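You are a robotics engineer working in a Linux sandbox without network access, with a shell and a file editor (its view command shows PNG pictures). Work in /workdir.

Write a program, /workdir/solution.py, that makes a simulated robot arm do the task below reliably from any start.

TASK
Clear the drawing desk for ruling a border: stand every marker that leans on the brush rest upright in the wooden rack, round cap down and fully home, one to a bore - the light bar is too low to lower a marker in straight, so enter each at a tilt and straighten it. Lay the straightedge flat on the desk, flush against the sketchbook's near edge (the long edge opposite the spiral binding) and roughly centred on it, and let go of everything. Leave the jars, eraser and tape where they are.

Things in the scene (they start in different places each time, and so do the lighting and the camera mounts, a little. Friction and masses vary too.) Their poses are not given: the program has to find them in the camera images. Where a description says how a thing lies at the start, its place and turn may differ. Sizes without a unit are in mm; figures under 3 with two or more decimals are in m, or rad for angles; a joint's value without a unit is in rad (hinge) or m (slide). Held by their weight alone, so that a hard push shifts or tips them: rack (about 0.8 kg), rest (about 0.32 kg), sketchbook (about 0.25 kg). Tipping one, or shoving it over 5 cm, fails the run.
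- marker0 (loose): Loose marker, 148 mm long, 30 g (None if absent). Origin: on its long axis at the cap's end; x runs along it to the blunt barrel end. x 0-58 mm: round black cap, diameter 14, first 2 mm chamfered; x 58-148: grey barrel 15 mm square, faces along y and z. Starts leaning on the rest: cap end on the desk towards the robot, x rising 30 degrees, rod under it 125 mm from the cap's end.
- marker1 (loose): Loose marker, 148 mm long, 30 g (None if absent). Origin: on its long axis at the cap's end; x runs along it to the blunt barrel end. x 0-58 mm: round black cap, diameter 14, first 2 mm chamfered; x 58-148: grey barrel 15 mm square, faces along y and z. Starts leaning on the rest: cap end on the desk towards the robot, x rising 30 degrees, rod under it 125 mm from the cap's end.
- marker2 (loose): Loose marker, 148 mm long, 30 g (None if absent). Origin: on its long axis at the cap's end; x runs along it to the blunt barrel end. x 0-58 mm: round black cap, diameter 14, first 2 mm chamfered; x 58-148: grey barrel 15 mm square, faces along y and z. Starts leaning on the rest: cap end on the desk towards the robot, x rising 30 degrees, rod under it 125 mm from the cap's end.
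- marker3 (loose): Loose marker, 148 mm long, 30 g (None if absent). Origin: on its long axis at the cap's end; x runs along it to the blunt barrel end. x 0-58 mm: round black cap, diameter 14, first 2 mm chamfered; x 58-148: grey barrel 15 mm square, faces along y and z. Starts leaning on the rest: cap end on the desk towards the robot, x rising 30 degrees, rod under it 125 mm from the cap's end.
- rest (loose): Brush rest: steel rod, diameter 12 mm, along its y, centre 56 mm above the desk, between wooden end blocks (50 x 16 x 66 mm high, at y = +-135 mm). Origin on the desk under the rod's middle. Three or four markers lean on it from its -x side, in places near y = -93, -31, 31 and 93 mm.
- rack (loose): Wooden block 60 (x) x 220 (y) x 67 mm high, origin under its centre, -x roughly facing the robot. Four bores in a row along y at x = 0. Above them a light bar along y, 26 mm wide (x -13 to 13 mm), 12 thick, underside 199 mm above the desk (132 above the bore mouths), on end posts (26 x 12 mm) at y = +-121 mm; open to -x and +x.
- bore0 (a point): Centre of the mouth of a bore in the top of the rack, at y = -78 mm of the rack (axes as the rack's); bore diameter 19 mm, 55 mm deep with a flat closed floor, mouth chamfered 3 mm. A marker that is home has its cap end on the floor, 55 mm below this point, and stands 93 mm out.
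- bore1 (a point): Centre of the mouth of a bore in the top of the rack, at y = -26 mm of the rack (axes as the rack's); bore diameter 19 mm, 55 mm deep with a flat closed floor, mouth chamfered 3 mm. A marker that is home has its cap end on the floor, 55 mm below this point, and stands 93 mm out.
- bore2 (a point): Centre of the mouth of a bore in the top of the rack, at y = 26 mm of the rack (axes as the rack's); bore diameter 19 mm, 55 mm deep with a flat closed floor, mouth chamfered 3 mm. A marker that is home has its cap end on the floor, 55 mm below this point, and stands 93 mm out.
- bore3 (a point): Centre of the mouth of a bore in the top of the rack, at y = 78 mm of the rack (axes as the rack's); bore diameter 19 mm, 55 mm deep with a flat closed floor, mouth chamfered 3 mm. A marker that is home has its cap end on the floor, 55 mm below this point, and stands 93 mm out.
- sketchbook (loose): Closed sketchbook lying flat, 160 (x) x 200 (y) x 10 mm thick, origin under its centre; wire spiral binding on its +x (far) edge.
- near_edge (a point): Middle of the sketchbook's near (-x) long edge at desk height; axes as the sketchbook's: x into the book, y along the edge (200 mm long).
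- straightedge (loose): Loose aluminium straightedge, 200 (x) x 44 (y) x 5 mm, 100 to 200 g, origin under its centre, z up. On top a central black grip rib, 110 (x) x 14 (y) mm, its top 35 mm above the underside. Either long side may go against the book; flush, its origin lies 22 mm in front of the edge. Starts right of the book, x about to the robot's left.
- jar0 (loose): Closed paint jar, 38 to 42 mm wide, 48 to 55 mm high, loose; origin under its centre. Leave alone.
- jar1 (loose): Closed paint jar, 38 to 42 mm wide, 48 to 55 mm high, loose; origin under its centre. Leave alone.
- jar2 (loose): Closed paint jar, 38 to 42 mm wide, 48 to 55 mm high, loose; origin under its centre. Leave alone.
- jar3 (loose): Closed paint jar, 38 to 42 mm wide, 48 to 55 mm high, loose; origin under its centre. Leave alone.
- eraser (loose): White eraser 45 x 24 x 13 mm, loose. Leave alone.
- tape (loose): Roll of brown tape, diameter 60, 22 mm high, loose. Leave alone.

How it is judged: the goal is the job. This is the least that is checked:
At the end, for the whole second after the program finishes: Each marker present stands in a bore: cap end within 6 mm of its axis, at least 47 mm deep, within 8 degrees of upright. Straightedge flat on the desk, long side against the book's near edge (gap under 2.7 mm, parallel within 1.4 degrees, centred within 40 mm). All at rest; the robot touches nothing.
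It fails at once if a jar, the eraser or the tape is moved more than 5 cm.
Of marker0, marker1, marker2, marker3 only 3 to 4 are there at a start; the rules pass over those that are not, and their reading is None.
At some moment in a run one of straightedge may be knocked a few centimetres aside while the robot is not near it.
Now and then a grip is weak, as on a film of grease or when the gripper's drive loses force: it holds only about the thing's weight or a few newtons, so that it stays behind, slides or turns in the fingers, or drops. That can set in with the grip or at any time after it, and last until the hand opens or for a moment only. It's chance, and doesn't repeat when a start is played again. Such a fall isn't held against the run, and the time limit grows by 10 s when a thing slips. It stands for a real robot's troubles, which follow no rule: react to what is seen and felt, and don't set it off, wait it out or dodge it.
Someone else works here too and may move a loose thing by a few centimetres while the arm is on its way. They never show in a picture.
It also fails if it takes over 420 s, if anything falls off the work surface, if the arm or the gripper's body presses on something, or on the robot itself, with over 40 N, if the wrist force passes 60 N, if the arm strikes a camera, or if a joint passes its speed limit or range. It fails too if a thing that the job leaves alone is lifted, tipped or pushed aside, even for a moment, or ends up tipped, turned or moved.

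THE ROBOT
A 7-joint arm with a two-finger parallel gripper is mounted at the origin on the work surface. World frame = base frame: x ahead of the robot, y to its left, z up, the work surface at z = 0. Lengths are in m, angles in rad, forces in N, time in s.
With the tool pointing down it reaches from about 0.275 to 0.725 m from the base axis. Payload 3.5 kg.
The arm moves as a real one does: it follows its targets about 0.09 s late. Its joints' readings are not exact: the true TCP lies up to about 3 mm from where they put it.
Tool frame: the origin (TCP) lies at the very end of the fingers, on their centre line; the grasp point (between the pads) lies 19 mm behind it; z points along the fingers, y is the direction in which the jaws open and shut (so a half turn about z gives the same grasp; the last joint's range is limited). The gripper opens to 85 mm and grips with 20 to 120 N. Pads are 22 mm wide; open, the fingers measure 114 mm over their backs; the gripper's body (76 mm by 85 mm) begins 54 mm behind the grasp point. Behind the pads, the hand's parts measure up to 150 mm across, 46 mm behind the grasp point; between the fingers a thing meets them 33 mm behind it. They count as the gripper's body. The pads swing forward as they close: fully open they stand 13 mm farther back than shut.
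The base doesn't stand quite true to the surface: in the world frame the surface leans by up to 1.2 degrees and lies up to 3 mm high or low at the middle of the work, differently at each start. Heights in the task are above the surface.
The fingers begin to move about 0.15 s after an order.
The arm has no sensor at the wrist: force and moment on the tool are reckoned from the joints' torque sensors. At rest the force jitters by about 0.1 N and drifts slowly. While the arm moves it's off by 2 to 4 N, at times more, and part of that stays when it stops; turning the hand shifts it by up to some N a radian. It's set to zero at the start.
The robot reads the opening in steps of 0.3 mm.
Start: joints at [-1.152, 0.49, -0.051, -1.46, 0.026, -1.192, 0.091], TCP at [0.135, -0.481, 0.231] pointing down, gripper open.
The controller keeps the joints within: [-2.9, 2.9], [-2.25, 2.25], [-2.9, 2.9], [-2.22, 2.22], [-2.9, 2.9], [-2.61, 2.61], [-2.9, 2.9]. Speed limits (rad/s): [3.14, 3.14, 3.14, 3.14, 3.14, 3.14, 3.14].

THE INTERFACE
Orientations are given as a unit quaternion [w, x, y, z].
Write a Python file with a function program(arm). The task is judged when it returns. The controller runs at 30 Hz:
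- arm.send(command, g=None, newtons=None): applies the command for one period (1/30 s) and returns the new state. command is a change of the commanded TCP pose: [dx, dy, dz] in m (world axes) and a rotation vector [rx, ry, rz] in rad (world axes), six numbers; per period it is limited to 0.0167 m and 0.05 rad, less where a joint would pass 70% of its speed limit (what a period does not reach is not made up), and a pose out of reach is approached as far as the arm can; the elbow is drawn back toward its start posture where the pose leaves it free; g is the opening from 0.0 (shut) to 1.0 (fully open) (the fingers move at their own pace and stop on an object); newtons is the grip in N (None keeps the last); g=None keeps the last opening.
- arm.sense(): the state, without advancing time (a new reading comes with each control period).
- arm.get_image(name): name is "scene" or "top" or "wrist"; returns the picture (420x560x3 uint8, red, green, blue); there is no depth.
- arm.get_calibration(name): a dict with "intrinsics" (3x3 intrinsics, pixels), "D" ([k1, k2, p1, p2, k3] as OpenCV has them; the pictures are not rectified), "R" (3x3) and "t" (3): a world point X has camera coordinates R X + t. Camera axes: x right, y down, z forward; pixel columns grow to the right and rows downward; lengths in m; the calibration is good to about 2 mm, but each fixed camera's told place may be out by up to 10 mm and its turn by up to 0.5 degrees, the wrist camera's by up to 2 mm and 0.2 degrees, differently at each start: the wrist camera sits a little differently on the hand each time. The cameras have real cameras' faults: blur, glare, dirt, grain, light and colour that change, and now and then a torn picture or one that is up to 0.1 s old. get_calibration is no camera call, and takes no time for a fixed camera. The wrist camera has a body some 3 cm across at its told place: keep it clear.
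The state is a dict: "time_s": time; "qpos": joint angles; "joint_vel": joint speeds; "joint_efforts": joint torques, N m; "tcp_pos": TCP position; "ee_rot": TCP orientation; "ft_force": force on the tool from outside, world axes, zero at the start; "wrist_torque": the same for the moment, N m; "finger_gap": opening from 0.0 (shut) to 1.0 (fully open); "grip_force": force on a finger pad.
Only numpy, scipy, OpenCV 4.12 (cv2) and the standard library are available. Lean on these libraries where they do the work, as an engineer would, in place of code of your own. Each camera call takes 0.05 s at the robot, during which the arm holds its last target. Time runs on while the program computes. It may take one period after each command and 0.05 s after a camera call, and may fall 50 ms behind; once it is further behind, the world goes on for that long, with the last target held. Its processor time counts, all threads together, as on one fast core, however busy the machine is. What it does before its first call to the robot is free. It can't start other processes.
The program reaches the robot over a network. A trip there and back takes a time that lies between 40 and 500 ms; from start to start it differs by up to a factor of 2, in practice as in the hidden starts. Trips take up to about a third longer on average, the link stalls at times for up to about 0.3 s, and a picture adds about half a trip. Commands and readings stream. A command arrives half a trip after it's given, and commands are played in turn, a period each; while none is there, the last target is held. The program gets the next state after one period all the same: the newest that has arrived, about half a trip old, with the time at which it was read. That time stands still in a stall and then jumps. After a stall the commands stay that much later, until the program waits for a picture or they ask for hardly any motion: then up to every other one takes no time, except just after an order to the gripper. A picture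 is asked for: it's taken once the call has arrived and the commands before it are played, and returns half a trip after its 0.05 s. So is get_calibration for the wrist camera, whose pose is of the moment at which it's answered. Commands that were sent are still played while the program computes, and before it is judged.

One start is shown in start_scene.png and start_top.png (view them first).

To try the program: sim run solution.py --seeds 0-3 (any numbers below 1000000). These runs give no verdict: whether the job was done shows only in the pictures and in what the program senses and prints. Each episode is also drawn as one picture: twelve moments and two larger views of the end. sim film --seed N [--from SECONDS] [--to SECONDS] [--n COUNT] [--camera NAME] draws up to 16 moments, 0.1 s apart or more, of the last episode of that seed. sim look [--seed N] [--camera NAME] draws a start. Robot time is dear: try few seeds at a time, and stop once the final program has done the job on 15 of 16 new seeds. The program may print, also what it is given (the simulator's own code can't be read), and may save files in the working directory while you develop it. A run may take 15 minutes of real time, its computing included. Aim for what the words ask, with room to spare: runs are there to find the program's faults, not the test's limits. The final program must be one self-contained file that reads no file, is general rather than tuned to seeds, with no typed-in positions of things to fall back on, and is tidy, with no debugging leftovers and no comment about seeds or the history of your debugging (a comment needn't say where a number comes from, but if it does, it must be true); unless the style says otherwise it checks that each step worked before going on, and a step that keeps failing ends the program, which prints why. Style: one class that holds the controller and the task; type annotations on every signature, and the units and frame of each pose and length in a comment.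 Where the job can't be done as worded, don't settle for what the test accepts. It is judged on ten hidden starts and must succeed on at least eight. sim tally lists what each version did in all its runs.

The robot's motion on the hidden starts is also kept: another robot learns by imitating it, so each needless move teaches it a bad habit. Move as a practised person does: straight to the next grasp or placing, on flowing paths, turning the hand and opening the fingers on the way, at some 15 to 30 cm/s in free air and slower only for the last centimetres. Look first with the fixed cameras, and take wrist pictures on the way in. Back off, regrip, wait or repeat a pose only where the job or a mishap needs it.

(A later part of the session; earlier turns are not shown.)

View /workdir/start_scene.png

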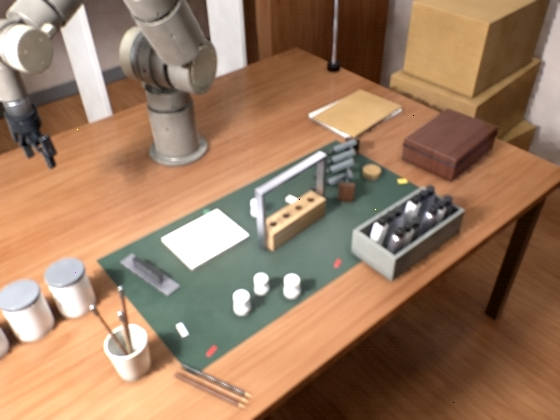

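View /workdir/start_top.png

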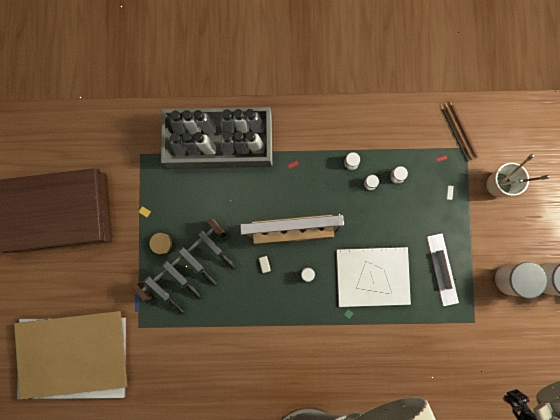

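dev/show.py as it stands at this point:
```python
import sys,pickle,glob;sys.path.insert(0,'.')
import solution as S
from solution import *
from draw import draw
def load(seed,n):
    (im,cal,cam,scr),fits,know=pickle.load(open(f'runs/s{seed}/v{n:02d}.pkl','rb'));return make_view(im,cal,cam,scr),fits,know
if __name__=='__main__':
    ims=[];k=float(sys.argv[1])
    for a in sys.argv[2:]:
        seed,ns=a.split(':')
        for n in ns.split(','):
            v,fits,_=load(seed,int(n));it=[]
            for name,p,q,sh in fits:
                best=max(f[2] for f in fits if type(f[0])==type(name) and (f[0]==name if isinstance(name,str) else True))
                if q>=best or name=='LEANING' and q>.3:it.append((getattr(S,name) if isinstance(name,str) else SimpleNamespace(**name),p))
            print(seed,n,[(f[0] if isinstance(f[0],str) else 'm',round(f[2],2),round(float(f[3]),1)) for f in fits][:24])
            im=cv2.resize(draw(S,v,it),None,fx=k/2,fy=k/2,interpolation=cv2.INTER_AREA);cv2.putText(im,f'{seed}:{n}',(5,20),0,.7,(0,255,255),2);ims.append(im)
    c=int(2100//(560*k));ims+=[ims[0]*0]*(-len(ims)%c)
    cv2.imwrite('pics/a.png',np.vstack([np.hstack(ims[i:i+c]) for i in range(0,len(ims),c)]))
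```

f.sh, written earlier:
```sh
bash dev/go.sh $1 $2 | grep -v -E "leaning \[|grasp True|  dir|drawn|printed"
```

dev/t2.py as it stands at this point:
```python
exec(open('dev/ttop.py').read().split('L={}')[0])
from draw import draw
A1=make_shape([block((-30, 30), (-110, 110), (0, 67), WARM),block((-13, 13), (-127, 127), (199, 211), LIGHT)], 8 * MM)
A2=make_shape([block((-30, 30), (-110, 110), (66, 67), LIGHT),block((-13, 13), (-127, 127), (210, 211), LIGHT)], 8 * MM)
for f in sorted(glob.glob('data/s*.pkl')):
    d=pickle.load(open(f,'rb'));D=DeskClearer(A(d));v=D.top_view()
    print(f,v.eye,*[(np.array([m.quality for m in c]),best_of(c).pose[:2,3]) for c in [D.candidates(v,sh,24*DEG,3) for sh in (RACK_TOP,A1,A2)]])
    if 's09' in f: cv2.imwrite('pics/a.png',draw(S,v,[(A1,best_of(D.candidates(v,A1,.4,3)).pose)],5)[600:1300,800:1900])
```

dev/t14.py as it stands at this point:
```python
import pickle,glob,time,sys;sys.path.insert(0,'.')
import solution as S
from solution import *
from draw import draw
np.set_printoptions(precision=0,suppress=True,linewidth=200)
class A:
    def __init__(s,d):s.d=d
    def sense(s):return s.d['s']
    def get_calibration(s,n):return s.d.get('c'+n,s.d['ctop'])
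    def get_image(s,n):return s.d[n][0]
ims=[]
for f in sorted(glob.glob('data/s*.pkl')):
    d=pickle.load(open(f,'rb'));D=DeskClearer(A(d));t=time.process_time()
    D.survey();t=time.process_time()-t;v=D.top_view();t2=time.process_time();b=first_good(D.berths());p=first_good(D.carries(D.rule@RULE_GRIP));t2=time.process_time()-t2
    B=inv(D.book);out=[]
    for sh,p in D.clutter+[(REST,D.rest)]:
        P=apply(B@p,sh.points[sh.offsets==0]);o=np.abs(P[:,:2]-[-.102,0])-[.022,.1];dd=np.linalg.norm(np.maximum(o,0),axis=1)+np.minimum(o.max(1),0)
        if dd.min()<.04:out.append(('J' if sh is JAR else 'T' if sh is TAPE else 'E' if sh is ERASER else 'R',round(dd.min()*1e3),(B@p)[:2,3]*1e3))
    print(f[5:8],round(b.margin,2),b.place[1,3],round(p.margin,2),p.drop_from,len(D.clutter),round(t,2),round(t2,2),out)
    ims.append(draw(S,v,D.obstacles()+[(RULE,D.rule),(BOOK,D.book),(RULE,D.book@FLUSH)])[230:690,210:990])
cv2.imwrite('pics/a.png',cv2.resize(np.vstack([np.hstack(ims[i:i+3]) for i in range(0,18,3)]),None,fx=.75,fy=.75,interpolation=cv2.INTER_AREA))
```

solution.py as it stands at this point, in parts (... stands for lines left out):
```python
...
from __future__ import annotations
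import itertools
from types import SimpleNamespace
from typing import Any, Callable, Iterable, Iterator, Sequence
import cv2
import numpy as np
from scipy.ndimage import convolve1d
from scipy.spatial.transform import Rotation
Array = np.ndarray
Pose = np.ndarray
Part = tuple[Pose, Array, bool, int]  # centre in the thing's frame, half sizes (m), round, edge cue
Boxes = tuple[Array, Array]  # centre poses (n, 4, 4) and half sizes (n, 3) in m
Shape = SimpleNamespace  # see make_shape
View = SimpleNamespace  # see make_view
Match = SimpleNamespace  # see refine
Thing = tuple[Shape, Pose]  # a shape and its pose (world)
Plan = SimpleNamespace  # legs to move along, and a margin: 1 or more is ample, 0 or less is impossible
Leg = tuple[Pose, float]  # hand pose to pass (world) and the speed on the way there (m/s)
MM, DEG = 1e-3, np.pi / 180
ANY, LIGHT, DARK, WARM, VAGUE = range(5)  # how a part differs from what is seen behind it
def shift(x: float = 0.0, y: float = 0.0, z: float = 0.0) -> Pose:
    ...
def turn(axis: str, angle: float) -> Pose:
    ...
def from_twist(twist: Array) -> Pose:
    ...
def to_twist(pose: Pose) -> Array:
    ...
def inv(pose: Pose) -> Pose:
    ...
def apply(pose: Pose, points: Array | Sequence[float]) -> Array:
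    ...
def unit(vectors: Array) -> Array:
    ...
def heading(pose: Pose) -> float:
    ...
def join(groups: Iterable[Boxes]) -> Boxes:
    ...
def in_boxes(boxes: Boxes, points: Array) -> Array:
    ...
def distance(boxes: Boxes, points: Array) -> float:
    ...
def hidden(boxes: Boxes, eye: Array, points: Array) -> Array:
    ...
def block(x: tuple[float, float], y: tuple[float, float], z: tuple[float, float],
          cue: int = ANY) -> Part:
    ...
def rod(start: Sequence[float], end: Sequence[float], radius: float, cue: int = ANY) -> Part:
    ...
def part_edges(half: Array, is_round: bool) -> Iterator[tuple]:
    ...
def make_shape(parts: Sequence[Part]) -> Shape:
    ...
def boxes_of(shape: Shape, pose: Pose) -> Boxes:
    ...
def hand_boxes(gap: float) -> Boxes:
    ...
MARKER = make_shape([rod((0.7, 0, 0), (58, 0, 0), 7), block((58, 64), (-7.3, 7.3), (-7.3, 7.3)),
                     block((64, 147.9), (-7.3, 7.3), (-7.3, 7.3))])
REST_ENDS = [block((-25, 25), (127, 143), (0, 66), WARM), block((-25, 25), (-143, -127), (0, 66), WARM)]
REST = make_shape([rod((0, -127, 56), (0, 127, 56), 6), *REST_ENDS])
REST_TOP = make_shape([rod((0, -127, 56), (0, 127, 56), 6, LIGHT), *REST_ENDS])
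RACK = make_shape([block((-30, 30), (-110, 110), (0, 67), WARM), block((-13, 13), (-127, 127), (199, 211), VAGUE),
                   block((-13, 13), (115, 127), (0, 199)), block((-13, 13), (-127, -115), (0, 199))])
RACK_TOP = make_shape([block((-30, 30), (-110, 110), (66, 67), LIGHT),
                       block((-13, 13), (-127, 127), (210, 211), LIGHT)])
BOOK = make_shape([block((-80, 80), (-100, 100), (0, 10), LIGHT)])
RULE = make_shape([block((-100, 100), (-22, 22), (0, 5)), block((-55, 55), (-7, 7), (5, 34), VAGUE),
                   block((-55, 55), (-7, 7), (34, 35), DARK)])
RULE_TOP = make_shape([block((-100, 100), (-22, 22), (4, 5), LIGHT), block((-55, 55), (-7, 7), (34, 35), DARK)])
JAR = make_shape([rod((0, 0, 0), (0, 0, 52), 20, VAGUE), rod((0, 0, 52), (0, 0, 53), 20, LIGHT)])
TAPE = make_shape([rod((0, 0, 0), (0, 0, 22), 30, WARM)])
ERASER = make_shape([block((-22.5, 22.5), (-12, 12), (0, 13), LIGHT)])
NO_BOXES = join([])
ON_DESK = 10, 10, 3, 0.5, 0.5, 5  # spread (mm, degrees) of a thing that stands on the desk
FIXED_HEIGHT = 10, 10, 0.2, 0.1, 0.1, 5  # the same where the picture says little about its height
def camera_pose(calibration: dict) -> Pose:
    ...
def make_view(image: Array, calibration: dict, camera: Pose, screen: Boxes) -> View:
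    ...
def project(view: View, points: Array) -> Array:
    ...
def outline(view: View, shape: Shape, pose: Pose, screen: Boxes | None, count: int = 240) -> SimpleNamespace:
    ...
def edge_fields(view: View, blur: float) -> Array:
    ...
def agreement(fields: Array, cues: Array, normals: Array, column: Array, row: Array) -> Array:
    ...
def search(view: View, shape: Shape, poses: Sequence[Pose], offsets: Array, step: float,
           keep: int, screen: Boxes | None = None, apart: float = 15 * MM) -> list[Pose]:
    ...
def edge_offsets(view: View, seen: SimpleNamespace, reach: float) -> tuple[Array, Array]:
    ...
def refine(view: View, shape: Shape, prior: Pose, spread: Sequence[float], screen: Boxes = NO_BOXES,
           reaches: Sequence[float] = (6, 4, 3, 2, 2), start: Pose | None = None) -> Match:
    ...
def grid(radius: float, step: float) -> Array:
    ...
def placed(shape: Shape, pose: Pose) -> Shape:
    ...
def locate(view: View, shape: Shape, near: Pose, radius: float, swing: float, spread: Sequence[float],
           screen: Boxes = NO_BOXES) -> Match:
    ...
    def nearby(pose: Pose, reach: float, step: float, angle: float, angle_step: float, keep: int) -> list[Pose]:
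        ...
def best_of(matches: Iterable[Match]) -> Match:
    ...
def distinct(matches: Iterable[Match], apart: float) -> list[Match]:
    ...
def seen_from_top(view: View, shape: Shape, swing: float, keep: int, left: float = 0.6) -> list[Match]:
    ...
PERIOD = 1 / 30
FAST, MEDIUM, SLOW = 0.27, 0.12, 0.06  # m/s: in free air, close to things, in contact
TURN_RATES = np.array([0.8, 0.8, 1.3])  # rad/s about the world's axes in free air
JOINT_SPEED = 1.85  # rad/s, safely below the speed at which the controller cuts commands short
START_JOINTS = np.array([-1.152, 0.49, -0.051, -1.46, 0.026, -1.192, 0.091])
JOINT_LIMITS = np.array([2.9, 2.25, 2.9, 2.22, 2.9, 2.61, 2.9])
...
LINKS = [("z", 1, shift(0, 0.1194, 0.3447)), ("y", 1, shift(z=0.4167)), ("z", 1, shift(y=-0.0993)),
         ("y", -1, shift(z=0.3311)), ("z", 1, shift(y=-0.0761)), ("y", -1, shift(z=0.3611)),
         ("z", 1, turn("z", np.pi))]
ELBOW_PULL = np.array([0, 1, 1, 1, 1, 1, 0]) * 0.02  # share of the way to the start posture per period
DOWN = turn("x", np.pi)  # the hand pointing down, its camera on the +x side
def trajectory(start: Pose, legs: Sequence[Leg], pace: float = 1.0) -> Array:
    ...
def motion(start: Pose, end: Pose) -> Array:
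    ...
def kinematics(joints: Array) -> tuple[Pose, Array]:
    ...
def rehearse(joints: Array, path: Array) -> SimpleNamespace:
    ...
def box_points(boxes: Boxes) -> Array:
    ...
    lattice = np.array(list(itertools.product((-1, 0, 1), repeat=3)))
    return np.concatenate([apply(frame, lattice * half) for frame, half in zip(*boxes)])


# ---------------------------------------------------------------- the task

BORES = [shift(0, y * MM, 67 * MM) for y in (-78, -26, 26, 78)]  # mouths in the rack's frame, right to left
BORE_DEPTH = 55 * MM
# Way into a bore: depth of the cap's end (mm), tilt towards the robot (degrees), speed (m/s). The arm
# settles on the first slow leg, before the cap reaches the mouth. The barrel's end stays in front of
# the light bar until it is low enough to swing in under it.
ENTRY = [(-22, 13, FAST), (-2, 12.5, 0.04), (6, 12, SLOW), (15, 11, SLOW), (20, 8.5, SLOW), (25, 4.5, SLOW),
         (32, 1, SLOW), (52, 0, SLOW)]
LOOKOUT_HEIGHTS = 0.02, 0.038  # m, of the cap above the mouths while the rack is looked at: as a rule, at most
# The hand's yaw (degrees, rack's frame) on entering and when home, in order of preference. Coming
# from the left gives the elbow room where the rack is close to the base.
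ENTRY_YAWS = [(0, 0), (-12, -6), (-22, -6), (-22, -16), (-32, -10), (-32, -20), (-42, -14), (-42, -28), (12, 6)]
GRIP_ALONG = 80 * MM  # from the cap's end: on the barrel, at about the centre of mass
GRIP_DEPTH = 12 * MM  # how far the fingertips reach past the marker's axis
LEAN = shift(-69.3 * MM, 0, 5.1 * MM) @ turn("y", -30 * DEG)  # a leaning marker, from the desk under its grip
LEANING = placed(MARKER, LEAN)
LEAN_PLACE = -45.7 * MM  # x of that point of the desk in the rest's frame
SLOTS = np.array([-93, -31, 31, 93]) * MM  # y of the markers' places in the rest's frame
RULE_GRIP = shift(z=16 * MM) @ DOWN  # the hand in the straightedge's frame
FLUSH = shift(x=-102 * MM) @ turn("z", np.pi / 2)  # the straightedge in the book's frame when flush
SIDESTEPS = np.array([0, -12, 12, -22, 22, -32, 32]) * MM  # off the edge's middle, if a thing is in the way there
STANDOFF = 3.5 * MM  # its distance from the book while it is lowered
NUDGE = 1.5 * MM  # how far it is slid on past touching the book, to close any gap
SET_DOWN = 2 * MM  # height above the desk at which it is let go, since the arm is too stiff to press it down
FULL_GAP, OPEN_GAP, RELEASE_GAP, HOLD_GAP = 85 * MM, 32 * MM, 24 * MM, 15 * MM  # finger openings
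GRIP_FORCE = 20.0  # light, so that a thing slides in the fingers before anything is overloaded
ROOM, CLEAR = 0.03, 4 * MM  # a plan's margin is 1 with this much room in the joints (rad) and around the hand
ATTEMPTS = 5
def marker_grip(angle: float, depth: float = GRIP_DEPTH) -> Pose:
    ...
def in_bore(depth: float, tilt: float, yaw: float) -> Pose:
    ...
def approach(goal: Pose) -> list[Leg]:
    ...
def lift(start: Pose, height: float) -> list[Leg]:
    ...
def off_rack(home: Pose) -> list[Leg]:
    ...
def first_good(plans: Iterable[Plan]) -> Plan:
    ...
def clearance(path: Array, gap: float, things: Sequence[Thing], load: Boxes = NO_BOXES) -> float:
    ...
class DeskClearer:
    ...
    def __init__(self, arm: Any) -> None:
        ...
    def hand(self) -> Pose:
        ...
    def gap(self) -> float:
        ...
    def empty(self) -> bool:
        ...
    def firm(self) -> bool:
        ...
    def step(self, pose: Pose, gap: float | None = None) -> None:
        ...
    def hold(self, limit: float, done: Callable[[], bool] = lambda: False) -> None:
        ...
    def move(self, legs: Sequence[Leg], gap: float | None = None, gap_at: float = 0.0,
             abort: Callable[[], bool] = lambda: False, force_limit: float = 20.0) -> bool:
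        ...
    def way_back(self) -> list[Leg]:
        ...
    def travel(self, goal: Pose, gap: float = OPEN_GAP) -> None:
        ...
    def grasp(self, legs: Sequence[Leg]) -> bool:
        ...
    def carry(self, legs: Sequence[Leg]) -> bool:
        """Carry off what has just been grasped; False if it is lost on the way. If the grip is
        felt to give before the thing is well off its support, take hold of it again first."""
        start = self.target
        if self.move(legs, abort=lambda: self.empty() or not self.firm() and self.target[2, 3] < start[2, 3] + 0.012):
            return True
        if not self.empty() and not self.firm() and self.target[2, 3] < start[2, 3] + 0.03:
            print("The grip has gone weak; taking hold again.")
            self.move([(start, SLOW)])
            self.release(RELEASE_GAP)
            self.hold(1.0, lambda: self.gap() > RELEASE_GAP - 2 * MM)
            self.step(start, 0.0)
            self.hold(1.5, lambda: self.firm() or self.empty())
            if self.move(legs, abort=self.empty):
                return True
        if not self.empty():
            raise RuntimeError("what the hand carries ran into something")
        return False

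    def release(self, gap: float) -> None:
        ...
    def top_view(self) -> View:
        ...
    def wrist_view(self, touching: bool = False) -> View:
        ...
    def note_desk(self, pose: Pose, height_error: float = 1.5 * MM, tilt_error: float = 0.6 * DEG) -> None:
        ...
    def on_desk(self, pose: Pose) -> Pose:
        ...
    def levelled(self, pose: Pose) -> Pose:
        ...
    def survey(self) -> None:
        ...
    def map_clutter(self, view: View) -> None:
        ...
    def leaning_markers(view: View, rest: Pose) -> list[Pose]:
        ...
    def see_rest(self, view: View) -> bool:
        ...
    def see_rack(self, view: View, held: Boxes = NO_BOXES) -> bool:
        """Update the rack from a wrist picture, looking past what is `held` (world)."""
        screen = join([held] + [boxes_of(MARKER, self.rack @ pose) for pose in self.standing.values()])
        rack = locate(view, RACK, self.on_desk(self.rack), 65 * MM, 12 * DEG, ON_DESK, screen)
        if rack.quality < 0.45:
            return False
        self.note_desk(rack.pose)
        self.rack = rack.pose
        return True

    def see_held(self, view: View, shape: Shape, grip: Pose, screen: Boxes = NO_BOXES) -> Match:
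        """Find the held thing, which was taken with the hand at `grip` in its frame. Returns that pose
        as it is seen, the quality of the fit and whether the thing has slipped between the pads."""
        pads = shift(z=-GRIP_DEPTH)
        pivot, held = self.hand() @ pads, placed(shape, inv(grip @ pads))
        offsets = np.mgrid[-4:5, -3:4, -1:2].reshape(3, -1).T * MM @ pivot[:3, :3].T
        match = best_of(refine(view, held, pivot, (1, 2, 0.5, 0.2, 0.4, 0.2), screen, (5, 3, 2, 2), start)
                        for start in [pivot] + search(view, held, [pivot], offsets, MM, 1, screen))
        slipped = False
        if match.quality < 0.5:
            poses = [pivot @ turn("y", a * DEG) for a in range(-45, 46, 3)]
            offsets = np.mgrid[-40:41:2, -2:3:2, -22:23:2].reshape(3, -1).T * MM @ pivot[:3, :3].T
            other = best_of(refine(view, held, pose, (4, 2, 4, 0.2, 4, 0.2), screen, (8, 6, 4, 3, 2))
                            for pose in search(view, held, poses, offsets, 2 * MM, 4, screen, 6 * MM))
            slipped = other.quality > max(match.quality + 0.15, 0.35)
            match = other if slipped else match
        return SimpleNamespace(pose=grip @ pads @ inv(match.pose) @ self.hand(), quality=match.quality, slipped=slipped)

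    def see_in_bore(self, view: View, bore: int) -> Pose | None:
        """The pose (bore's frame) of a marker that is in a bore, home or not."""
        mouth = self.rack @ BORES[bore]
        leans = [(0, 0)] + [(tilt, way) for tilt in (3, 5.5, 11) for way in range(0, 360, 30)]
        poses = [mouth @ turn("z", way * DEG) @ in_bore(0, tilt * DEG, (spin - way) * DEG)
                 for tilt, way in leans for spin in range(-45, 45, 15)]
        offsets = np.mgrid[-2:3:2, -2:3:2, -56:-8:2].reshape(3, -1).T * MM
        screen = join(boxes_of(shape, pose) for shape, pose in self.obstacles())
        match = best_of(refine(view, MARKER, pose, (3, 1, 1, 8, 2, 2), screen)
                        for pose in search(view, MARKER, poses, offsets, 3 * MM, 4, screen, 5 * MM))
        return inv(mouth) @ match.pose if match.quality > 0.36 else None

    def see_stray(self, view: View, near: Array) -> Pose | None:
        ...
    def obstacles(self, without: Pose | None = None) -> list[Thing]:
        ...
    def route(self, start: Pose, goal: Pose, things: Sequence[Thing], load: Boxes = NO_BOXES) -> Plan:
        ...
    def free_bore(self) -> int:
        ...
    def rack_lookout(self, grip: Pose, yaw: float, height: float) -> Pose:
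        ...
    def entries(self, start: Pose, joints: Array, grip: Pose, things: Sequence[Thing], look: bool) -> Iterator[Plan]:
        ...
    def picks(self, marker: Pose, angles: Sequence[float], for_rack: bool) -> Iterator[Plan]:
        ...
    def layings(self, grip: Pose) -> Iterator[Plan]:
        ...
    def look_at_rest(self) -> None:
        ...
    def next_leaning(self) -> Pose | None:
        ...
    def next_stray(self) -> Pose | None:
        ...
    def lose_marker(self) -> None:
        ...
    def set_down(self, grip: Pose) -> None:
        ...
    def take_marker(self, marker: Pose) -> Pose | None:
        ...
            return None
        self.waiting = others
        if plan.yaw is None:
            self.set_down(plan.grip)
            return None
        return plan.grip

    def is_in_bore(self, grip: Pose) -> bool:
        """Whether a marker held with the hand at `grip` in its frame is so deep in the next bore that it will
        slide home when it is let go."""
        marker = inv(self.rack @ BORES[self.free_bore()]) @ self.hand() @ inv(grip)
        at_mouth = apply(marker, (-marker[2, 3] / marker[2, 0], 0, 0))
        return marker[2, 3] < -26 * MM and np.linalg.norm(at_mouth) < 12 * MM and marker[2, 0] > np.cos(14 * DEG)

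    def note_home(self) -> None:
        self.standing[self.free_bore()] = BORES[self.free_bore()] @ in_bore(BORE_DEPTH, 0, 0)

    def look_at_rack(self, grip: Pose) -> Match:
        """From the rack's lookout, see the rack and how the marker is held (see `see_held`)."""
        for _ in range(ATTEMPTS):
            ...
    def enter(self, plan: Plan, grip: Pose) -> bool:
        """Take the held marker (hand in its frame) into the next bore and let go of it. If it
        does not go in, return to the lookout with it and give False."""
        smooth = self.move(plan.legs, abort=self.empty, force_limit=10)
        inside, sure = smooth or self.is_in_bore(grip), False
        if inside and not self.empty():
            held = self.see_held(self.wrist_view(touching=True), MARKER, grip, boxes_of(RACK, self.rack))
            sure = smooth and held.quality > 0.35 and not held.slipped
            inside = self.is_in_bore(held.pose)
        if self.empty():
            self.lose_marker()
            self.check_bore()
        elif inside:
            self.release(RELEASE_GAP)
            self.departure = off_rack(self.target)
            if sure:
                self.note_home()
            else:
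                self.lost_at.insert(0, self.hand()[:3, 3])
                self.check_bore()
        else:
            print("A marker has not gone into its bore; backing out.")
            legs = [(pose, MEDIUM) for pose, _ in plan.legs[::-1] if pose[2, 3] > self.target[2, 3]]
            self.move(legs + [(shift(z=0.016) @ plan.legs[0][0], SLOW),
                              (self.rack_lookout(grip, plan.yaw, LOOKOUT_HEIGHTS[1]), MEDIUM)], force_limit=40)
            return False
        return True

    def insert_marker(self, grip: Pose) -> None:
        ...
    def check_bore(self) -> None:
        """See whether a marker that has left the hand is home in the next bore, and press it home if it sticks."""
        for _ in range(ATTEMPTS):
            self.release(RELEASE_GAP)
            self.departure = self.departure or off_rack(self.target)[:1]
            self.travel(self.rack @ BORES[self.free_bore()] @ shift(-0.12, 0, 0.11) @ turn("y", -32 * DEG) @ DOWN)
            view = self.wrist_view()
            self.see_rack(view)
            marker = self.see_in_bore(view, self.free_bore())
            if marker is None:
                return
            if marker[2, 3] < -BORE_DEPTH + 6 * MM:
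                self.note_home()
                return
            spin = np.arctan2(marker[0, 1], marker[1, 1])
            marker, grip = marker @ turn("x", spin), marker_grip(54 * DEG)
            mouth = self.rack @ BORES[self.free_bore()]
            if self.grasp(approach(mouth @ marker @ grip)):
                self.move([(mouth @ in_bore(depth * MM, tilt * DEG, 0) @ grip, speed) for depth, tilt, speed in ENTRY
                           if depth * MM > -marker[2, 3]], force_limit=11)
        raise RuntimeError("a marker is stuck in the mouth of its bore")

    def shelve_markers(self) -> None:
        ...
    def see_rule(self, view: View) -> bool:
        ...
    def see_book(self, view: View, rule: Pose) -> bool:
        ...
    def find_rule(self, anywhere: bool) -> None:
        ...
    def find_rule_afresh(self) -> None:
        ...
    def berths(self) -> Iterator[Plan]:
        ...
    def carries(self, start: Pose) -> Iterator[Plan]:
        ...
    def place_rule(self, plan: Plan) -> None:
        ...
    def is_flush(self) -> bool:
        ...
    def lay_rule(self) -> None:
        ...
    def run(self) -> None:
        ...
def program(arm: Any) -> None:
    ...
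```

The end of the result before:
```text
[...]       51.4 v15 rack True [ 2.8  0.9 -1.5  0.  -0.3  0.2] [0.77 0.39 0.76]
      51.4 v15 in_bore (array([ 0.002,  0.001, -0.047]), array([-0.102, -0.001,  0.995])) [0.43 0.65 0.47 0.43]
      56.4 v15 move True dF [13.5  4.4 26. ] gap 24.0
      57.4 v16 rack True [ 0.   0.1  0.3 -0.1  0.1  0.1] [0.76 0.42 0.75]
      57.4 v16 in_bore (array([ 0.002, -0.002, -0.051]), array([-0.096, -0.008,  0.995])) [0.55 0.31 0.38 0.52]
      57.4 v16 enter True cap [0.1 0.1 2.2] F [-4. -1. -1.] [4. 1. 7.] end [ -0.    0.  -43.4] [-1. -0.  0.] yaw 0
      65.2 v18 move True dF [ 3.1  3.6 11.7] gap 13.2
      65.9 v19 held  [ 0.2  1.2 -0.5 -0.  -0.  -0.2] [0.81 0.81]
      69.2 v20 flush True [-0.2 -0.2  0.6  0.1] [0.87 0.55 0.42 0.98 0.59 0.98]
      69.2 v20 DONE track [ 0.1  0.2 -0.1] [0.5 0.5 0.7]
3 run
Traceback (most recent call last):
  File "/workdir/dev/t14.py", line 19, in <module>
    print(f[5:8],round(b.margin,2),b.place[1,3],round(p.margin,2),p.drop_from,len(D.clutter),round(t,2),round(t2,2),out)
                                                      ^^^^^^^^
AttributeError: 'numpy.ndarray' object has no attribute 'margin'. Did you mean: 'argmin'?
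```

```bash
cd /workdir && export OMP_NUM_THREADS=1 OPENBLAS_NUM_THREADS=1; cat > dev/t15.py <<'E'
from show import *
ims=[]
for a in sys.argv[1:]:
  seed,ns=a.split(':')
  for n in ns.split(','):
    v,fits,k=load(seed,int(n));h=[f for f in fits if not isinstance(f[0],str)]
    col=[]
    for f in (None,max(h[:2],key=lambda f:f[2]),max(h,key=lambda f:f[2])):
        im=cv2.resize(np.clip((v.image[130:370,280:380]/255)**.6*255,0,255).astype(np.uint8)[...,::-1],None,fx=3,fy=3,interpolation=cv2.INTER_CUBIC)
        if f:
            o=outline(v,SimpleNamespace(**f[0]),f[1],NO_BOXES);ag=agreement(edge_fields(v,1.),o.cues,o.normals,o.pixels.real,o.pixels.imag)
            for p,g in zip(o.pixels,ag):cv2.circle(im,(int((p.real-280+.5)*3),int((p.imag-130+.5)*3)),1,(0,255,0) if g>.4 else (0,0,255),-1)
            cv2.putText(im,f'{seed}:{n} {f[2]:.2f}',(5,20),0,.7,(0,255,255),2)
        col.append(im)
    ims.append(np.hstack(col))
ims+=[ims[0]*0]*(len(ims)%2)
cv2.imwrite('pics/a.png',np.vstack([np.hstack(ims[i:i+2]) for i in range(0,len(ims),2)]))
E
python3 dev/t15.py 3:4,6,8,16 5:14,4
```

View /workdir/pics/a.png

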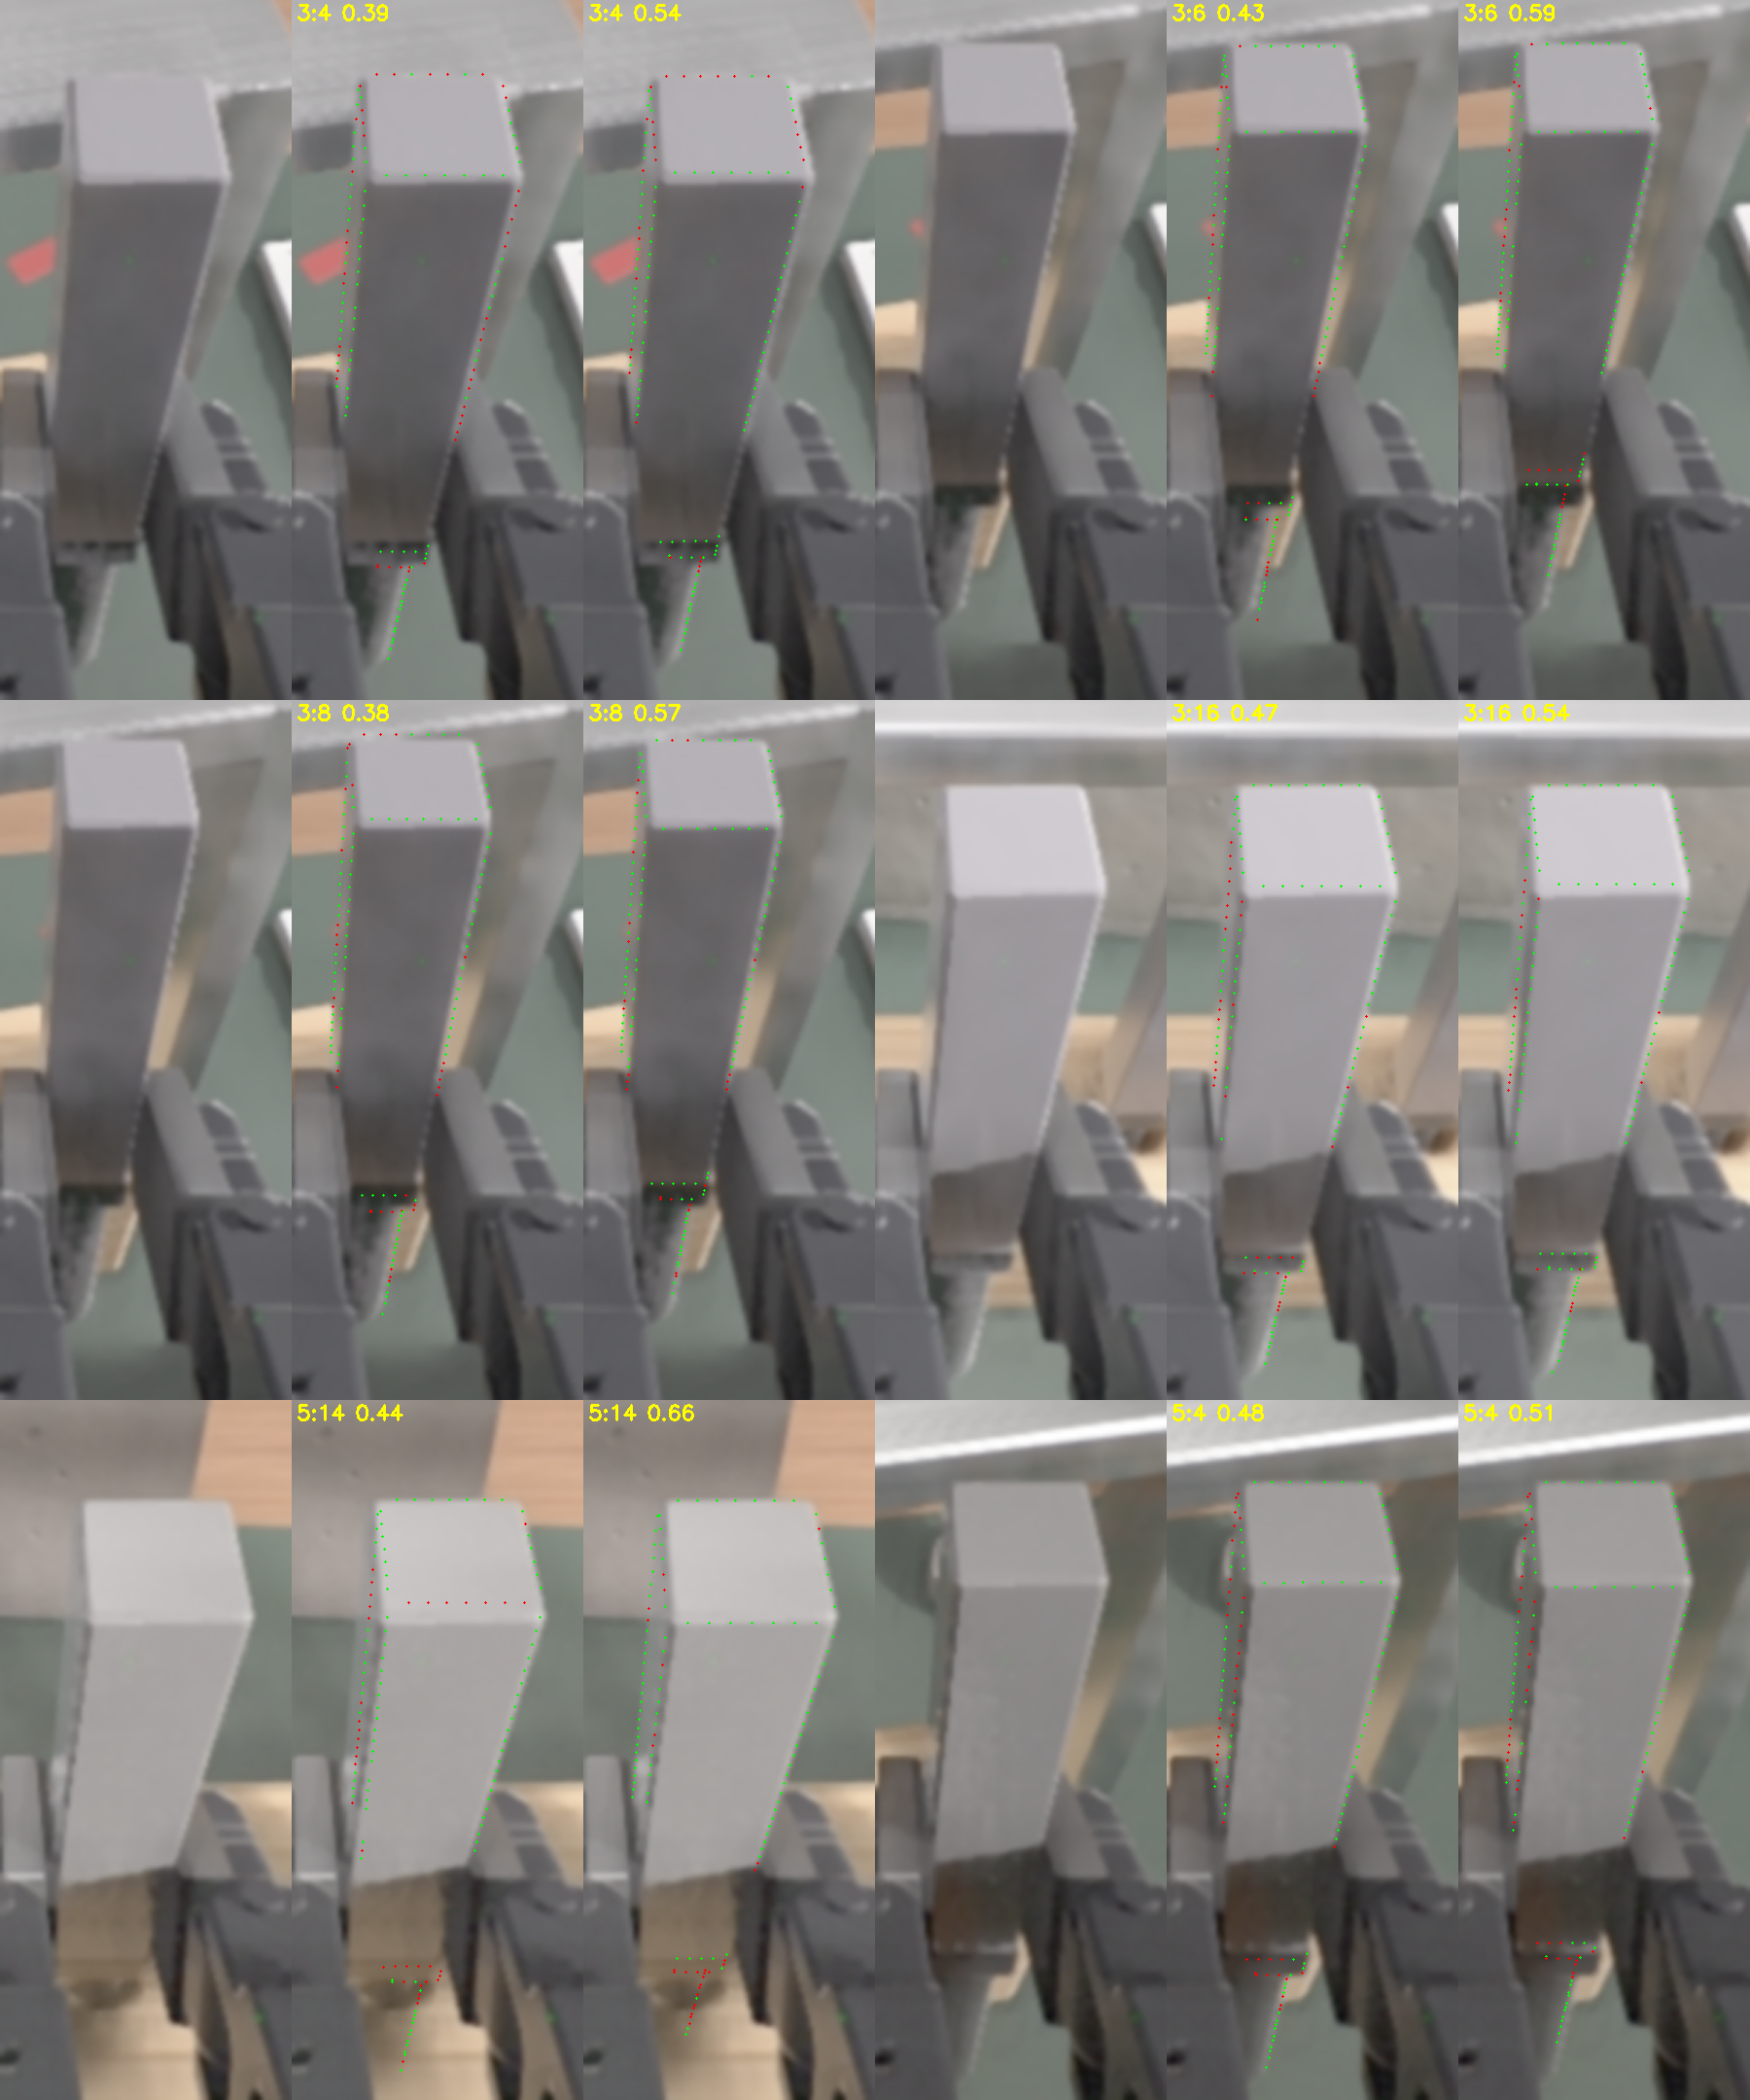

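```bash
cd /workdir && export OMP_NUM_THREADS=1 OPENBLAS_NUM_THREADS=1; cat > dev/e31.py <<'E'
exec(open('dev/ed.py').read())
between("            slipped = other.quality > max(","    def see_in_bore",'''            if other.quality > max(match.quality + 0.1, 0.35):
                moved = to_twist(inv(pivot) @ other.pose)
                slipped = np.linalg.norm(moved[:3]) > 10 * MM or abs(moved[4]) > 7 * DEG
                match = other if slipped else refine(view, held, pivot, (2, 2, 1, 0.2, 1, 0.2), screen, (3, 2), other.pose)
        pose = grip @ pads @ inv(match.pose) @ self.hand()
        return SimpleNamespace(pose=pose, quality=match.quality, slipped=slipped)

''')
rep("whether the thing has slipped between the pads","whether the thing has slipped far between the pads")
rep("        self.note_desk(rack.pose)\n","        self.note_desk(rack.pose, 5 * MM, DEG)\n")
between("    def is_in_bore(","    def note_home",'''    def depth_in_bore(self, grip: Pose) -> float:
        """How deep (m) a marker held with the hand at `grip` in its frame is in the next bore; 0 if beside it."""
        marker = inv(self.rack @ BORES[self.free_bore()]) @ self.hand() @ inv(grip)
        at_mouth = apply(marker, (-marker[2, 3] / marker[2, 0], 0, 0))
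        return -marker[2, 3] if np.linalg.norm(at_mouth) < 12 * MM and marker[2, 0] > np.cos(14 * DEG) else 0.0

''')
between("        smooth = self.move(plan.legs","            self.release(RELEASE_GAP)\n            self.departure = off_rack",'''        self.move(plan.legs, abort=self.empty, force_limit=10)
        depth, sure = self.depth_in_bore(grip), False
        if not self.empty() and (depth > SLIDES_HOME or np.allclose(self.target, plan.legs[-1][0], atol=MM)):
            held = self.see_held(self.wrist_view(touching=True), MARKER, grip, boxes_of(RACK, self.rack))
            depth = self.depth_in_bore(held.pose)
            sure = held.quality > 0.3 and depth > SLIDES_HOME + 12 * MM
        if self.empty():
            self.lose_marker()
            self.check_bore()
        elif depth > SLIDES_HOME:
''')
rep("        self.move(plan.legs, abort=self.empty, force_limit=10)\n","        arrived = self.move(plan.legs, abort=self.empty, force_limit=10)\n")
rep("(depth > SLIDES_HOME or np.allclose(self.target, plan.legs[-1][0], atol=MM))","(arrived or depth > SLIDES_HOME)")
rep("BORE_DEPTH = 55 * MM\n","BORE_DEPTH = 55 * MM\nSLIDES_HOME = 26 * MM  # from this depth on, a marker that is let go cannot wedge and slides to the floor\n")
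rep("if marker[2, 3] < -BORE_DEPTH + 6 * MM:","if -marker[2, 3] > SLIDES_HOME + 12 * MM:")
between("                self.move([(mouth @ in_bore(depth * MM, tilt * DEG, 0) @ grip","        raise RuntimeError(\"a marker is stuck",'''                stages = [stage for stage in ENTRY[:-1] if stage[0] * MM > -marker[2, 3]] + [(42, 0, SLOW)]
                self.move([(mouth @ in_bore(depth * MM, tilt * DEG, 0) @ grip, speed) for depth, tilt, speed in stages],
                          force_limit=10)
''')
save()
E
python3 dev/e31.py; sed -i 's/b=first_good(D.berths());p=first_good/b=first_good(D.berths());pp=first_good/; s/round(p.margin,2),p.drop_from/round(pp.margin,2),pp.drop_from/' dev/t14.py; python3 dev/t14.py;  bash dev/f.sh 6-8; bash dev/f.sh 0
```

```text
s00 14.03 0.0 8.77 0.034 5 2.41 0.02 []
s01 8.91 0.0 5.2 0.034 6 1.56 0.02 []
s02 1.09 -0.012 2.29 0.088 5 1.58 0.05 [('J', 10, array([-147.,  119.]))]
s03 0.08 -0.032 1.31 0.034 4 1.58 0.04 [('E', -3, array([-145.,   83.])), ('R', 35, array([-119.,  280.]))]
s04 18.54 0.0 3.11 0.034 6 1.53 0.02 []
s05 9.19 0.0 5.8 0.034 7 1.69 0.02 []
s06 7.32 0.0 4.58 0.034 4 1.71 0.02 []
s07 13.04 0.0 8.15 0.034 6 1.79 0.02 []
s08 6.51 0.0 4.27 0.034 6 1.67 0.02 []
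s09 4.55 0.0 2.85 0.034 6 1.66 0.02 []
s10 2.35 0.0 1.47 0.034 6 1.61 0.03 [('J', 27, array([-144.,  143.]))]
s11 12.15 0.0 5.09 0.034 7 1.68 0.02 []
s12 0.45 0.022 2.3 0.088 6 1.74 0.09 [('J', 6, array([-150.,   90.]))]
s13 4.89 0.0 3.05 0.034 6 1.59 0.03 []
s14 10.65 0.0 6.66 0.034 6 1.53 0.02 []
s15 5.57 0.0 3.72 0.034 6 1.64 0.03 []
s16 9.51 0.0 5.95 0.034 6 1.76 0.03 []
s17 2.32 0.0 1.96 0.034 7 1.62 0.02 [('E', 23, array([-118.,  136.]))]
seed 6: stopped at 15.17 s: the program stopped with an error, or used up its computing time (15.17 s, 2.48 s of it while the program computed)
  peaks (forces smoothed over 0.04 s; joint_speed as a share of its limit): {'wrist_N': 3.11, 'joint_speed': 0.38}; upsets: ['straightedge knocked at 8.6 s']
    Traceback (most recent call last):
      File "/workdir/dev/run.py", line 1318, in program
        try:D.run();D.say('DONE','track',np.mean(_L['err'],0).round(1),np.std(_L['err'],0).round(1))
            ~~~~~^^
      File "/workdir/dev/run.py", line 1248, in run
        self.shelve_markers()
        ~~~~~~~~~~~~~~~~~~~^^
      File "/workdir/dev/run.py", line 1127, in shelve_markers
        self.insert_marker(grip)
        ~~~~~~~~~~~~~~~~~~^^^^^^
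      File "/workdir/dev/run.py", line 1079, in insert_marker
        held = self.look_at_rack(grip)
      File "/workdir/dev/run.py", line 1039, in look_at_rack
        held = self.see_held(view, MARKER, grip)
      File "/workdir/dev/run.py", line 1294, in see_held
        self.say('held','SLIP'*g.slipped,(to_twist(inv(grip)@g.pose)/np.repeat([MM,DEG],3)).round(1),np.array([f[2] for f in _L['fits'][n:]]).round(2));return g
                        ~~~~~~^~~~~~~~~~
    TypeError: can't multiply sequence by non-int of type 'numpy.bool'
       9.2 v3 route 2 1.52
seed 7: stopped at 16.34 s: the program stopped with an error, or used up its computing time (16.34 s, 2.46 s of it while the program computed)
  peaks (forces smoothed over 0.04 s; joint_speed as a share of its limit): {'wrist_N': 37.02, 'joint_speed': 0.49}; upsets: ['straightedge knocked at 13.7 s']
    Traceback (most recent call last):
      File "/workdir/dev/run.py", line 1318, in program
        try:D.run();D.say('DONE','track',np.mean(_L['err'],0).round(1),np.std(_L['err'],0).round(1))
            ~~~~~^^
      File "/workdir/dev/run.py", line 1248, in run
        self.shelve_markers()
        ~~~~~~~~~~~~~~~~~~~^^
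      File "/workdir/dev/run.py", line 1127, in shelve_markers
        self.insert_marker(grip)
        ~~~~~~~~~~~~~~~~~~^^^^^^
      File "/workdir/dev/run.py", line 1079, in insert_marker
        held = self.look_at_rack(grip)
      File "/workdir/dev/run.py", line 1039, in look_at_rack
        held = self.see_held(view, MARKER, grip)
      File "/workdir/dev/run.py", line 1294, in see_held
        self.say('held','SLIP'*g.slipped,(to_twist(inv(grip)@g.pose)/np.repeat([MM,DEG],3)).round(1),np.array([f[2] for f in _L['fits'][n:]]).round(2));return g
                        ~~~~~~^~~~~~~~~~
    TypeError: can't multiply sequence by non-int of type 'numpy.bool'
      12.5 v4 held  [0.6 0.6 0.7 0.  0.2 0.1] [0.65 0.64]
      12.5 v4 rack True [ 3.7 -0.8 -2.   0.1  0.1  0.3] [0.56 0.49 0.55]
      14.1 v4 move False dF [ 8.1  2.6 21.4] gap 14.4
    A marker has not gone into its bore; backing out.
      15.7 v4 move True dF [14.4  4.6 38.4] gap 14.4
      15.7 v4 enter False cap [ 5.8 -0.2  2.7] F [-14.  -2.  -3.] [ 1.  2. 35.] end [-49.8  -0.5  37. ] [-1. -1. -0.] yaw 0
seed 8: ran (67.59 s, 4.17 s of it while the program computed)
  peaks (forces smoothed over 0.04 s; joint_speed as a share of its limit): {'wrist_N': 9.2, 'joint_speed': 0.59}; upsets: ['rack was moved 16 mm at 8.7 s', 'straightedge knocked at 27.4 s']
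      12.6 v4 held  [ 0.1  1.2 -0.5  0.  -0.3 -0.1] [0.45 0.56]
      12.6 v4 rack True [10.9  8.6  1.8  0.  -0.4 -0.2] [0.84 0.42 0.14]
      15.7 v5 held  [-0.1 -0.1 -0.2  0.1  0.2  0. ] [0.66 0.65]
      16.0 v5 enter True cap [0.  0.1 3. ] F [-2. -1. -1.] [2. 1. 2.] end [  1.8   0.  -43.7] [-1. -0.  0.] yaw -12
      22.9 v7 held  [ 0.5  0.3  0.   0.1 -0.1  0.2] [0.65 0.65]
      22.9 v7 rack True [-0.1  0.1  1.3  0.1  0.3  0.2] [0.63 0.24 0.63]
      26.3 v8 held  [-0.1  0.  -0.  -0.  -0.2 -0. ] [0.7 0.7]
      26.6 v8 enter True cap [0.3 1.1 3. ] F [-0. -2. -2.] [4. 1. 1.] end [  0.2  -0.4 -46.8] [ 2. -1. -1.] yaw 0
      33.5 v10 held  [-0.2  0.3  0.1  0.1  0.   0.1] [0.67 0.67]
      33.5 v10 rack True [-1.1 -1.3 -0.7 -0.1  0.2 -0.4] [0.64 0.25 0.64]
      36.7 v11 held  [-0.1 -0.   0.1 -0.  -0.1 -0. ] [0.7 0.7]
      37.0 v11 enter True cap [-0.   0.1  1. ] F [-1. -0. -1.] [4. 2. 3.] end [ -0.3  -0.2 -47.7] [-0. -0. -1.] yaw 0
      44.0 v13 held  [0.9 0.2 0.  0.1 0.1 0.1] [0.62 0.62]
      44.0 v13 rack True [ 1.3  1.9 -0.4  0.2 -0.1  0.3] [0.69 0.36 0.69]
      47.2 v14 held  [ 0.1 -0.1  0.   0.   0.  -0. ] [0.68 0.68]
      47.5 v14 enter True cap [0.1 0.3 1.6] F [-3. -2. -1.] [1. 1. 2.] end [ -0.4   0.3 -48.5] [-1. -1. -0.] yaw 0
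      55.6 v17 held  [ 1.2  0.3 -0.6 -0.   0.3 -0.1] [0.84 0.84]
      58.9 v18 flush False [-2.  -2.8  0.8 -0.6] [0.83 0.58 0.45 0.83 0.68 0.87]
      59.6 v19 flush False [-2.9 -3.2  1.  -1.5] [0.84 0.58 0.84 0.81 0.63 0.85]
    The straightedge is not flush; taking it again.
      62.2 v19 move True dF [ 5.4  4.4 12.8] gap 13.2
      62.9 v20 held  [ 0.3  0.3 -0.4 -0.   0.  -0.1] [0.86 0.86]
      66.0 v21 flush True [-0.5 -0.7 -0.2  0.6] [0.85 0.55 0.59 0.89 0.59 0.97]
      66.0 v21 DONE track [ 0.1  0.1 -0. ] [0.3 0.6 0.5]
3 run
seed 0: stopped at 12.79 s: the program stopped with an error, or used up its computing time (12.79 s, 2.42 s of it while the program computed)
  peaks (forces smoothed over 0.04 s; joint_speed as a share of its limit): {'wrist_N': 5.29, 'joint_speed': 0.46}
    Traceback (most recent call last):
      File "/workdir/dev/run.py", line 1318, in program
        try:D.run();D.say('DONE','track',np.mean(_L['err'],0).round(1),np.std(_L['err'],0).round(1))
            ~~~~~^^
      File "/workdir/dev/run.py", line 1248, in run
        self.shelve_markers()
        ~~~~~~~~~~~~~~~~~~~^^
      File "/workdir/dev/run.py", line 1127, in shelve_markers
        self.insert_marker(grip)
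        ~~~~~~~~~~~~~~~~~~^^^^^^
      File "/workdir/dev/run.py", line 1079, in insert_marker
        held = self.look_at_rack(grip)
      File "/workdir/dev/run.py", line 1039, in look_at_rack
        held = self.see_held(view, MARKER, grip)
      File "/workdir/dev/run.py", line 1294, in see_held
        self.say('held','SLIP'*g.slipped,(to_twist(inv(grip)@g.pose)/np.repeat([MM,DEG],3)).round(1),np.array([f[2] for f in _L['fits'][n:]]).round(2));return g
                        ~~~~~~^~~~~~~~~~
    TypeError: can't multiply sequence by non-int of type 'numpy.bool'
1 run
```

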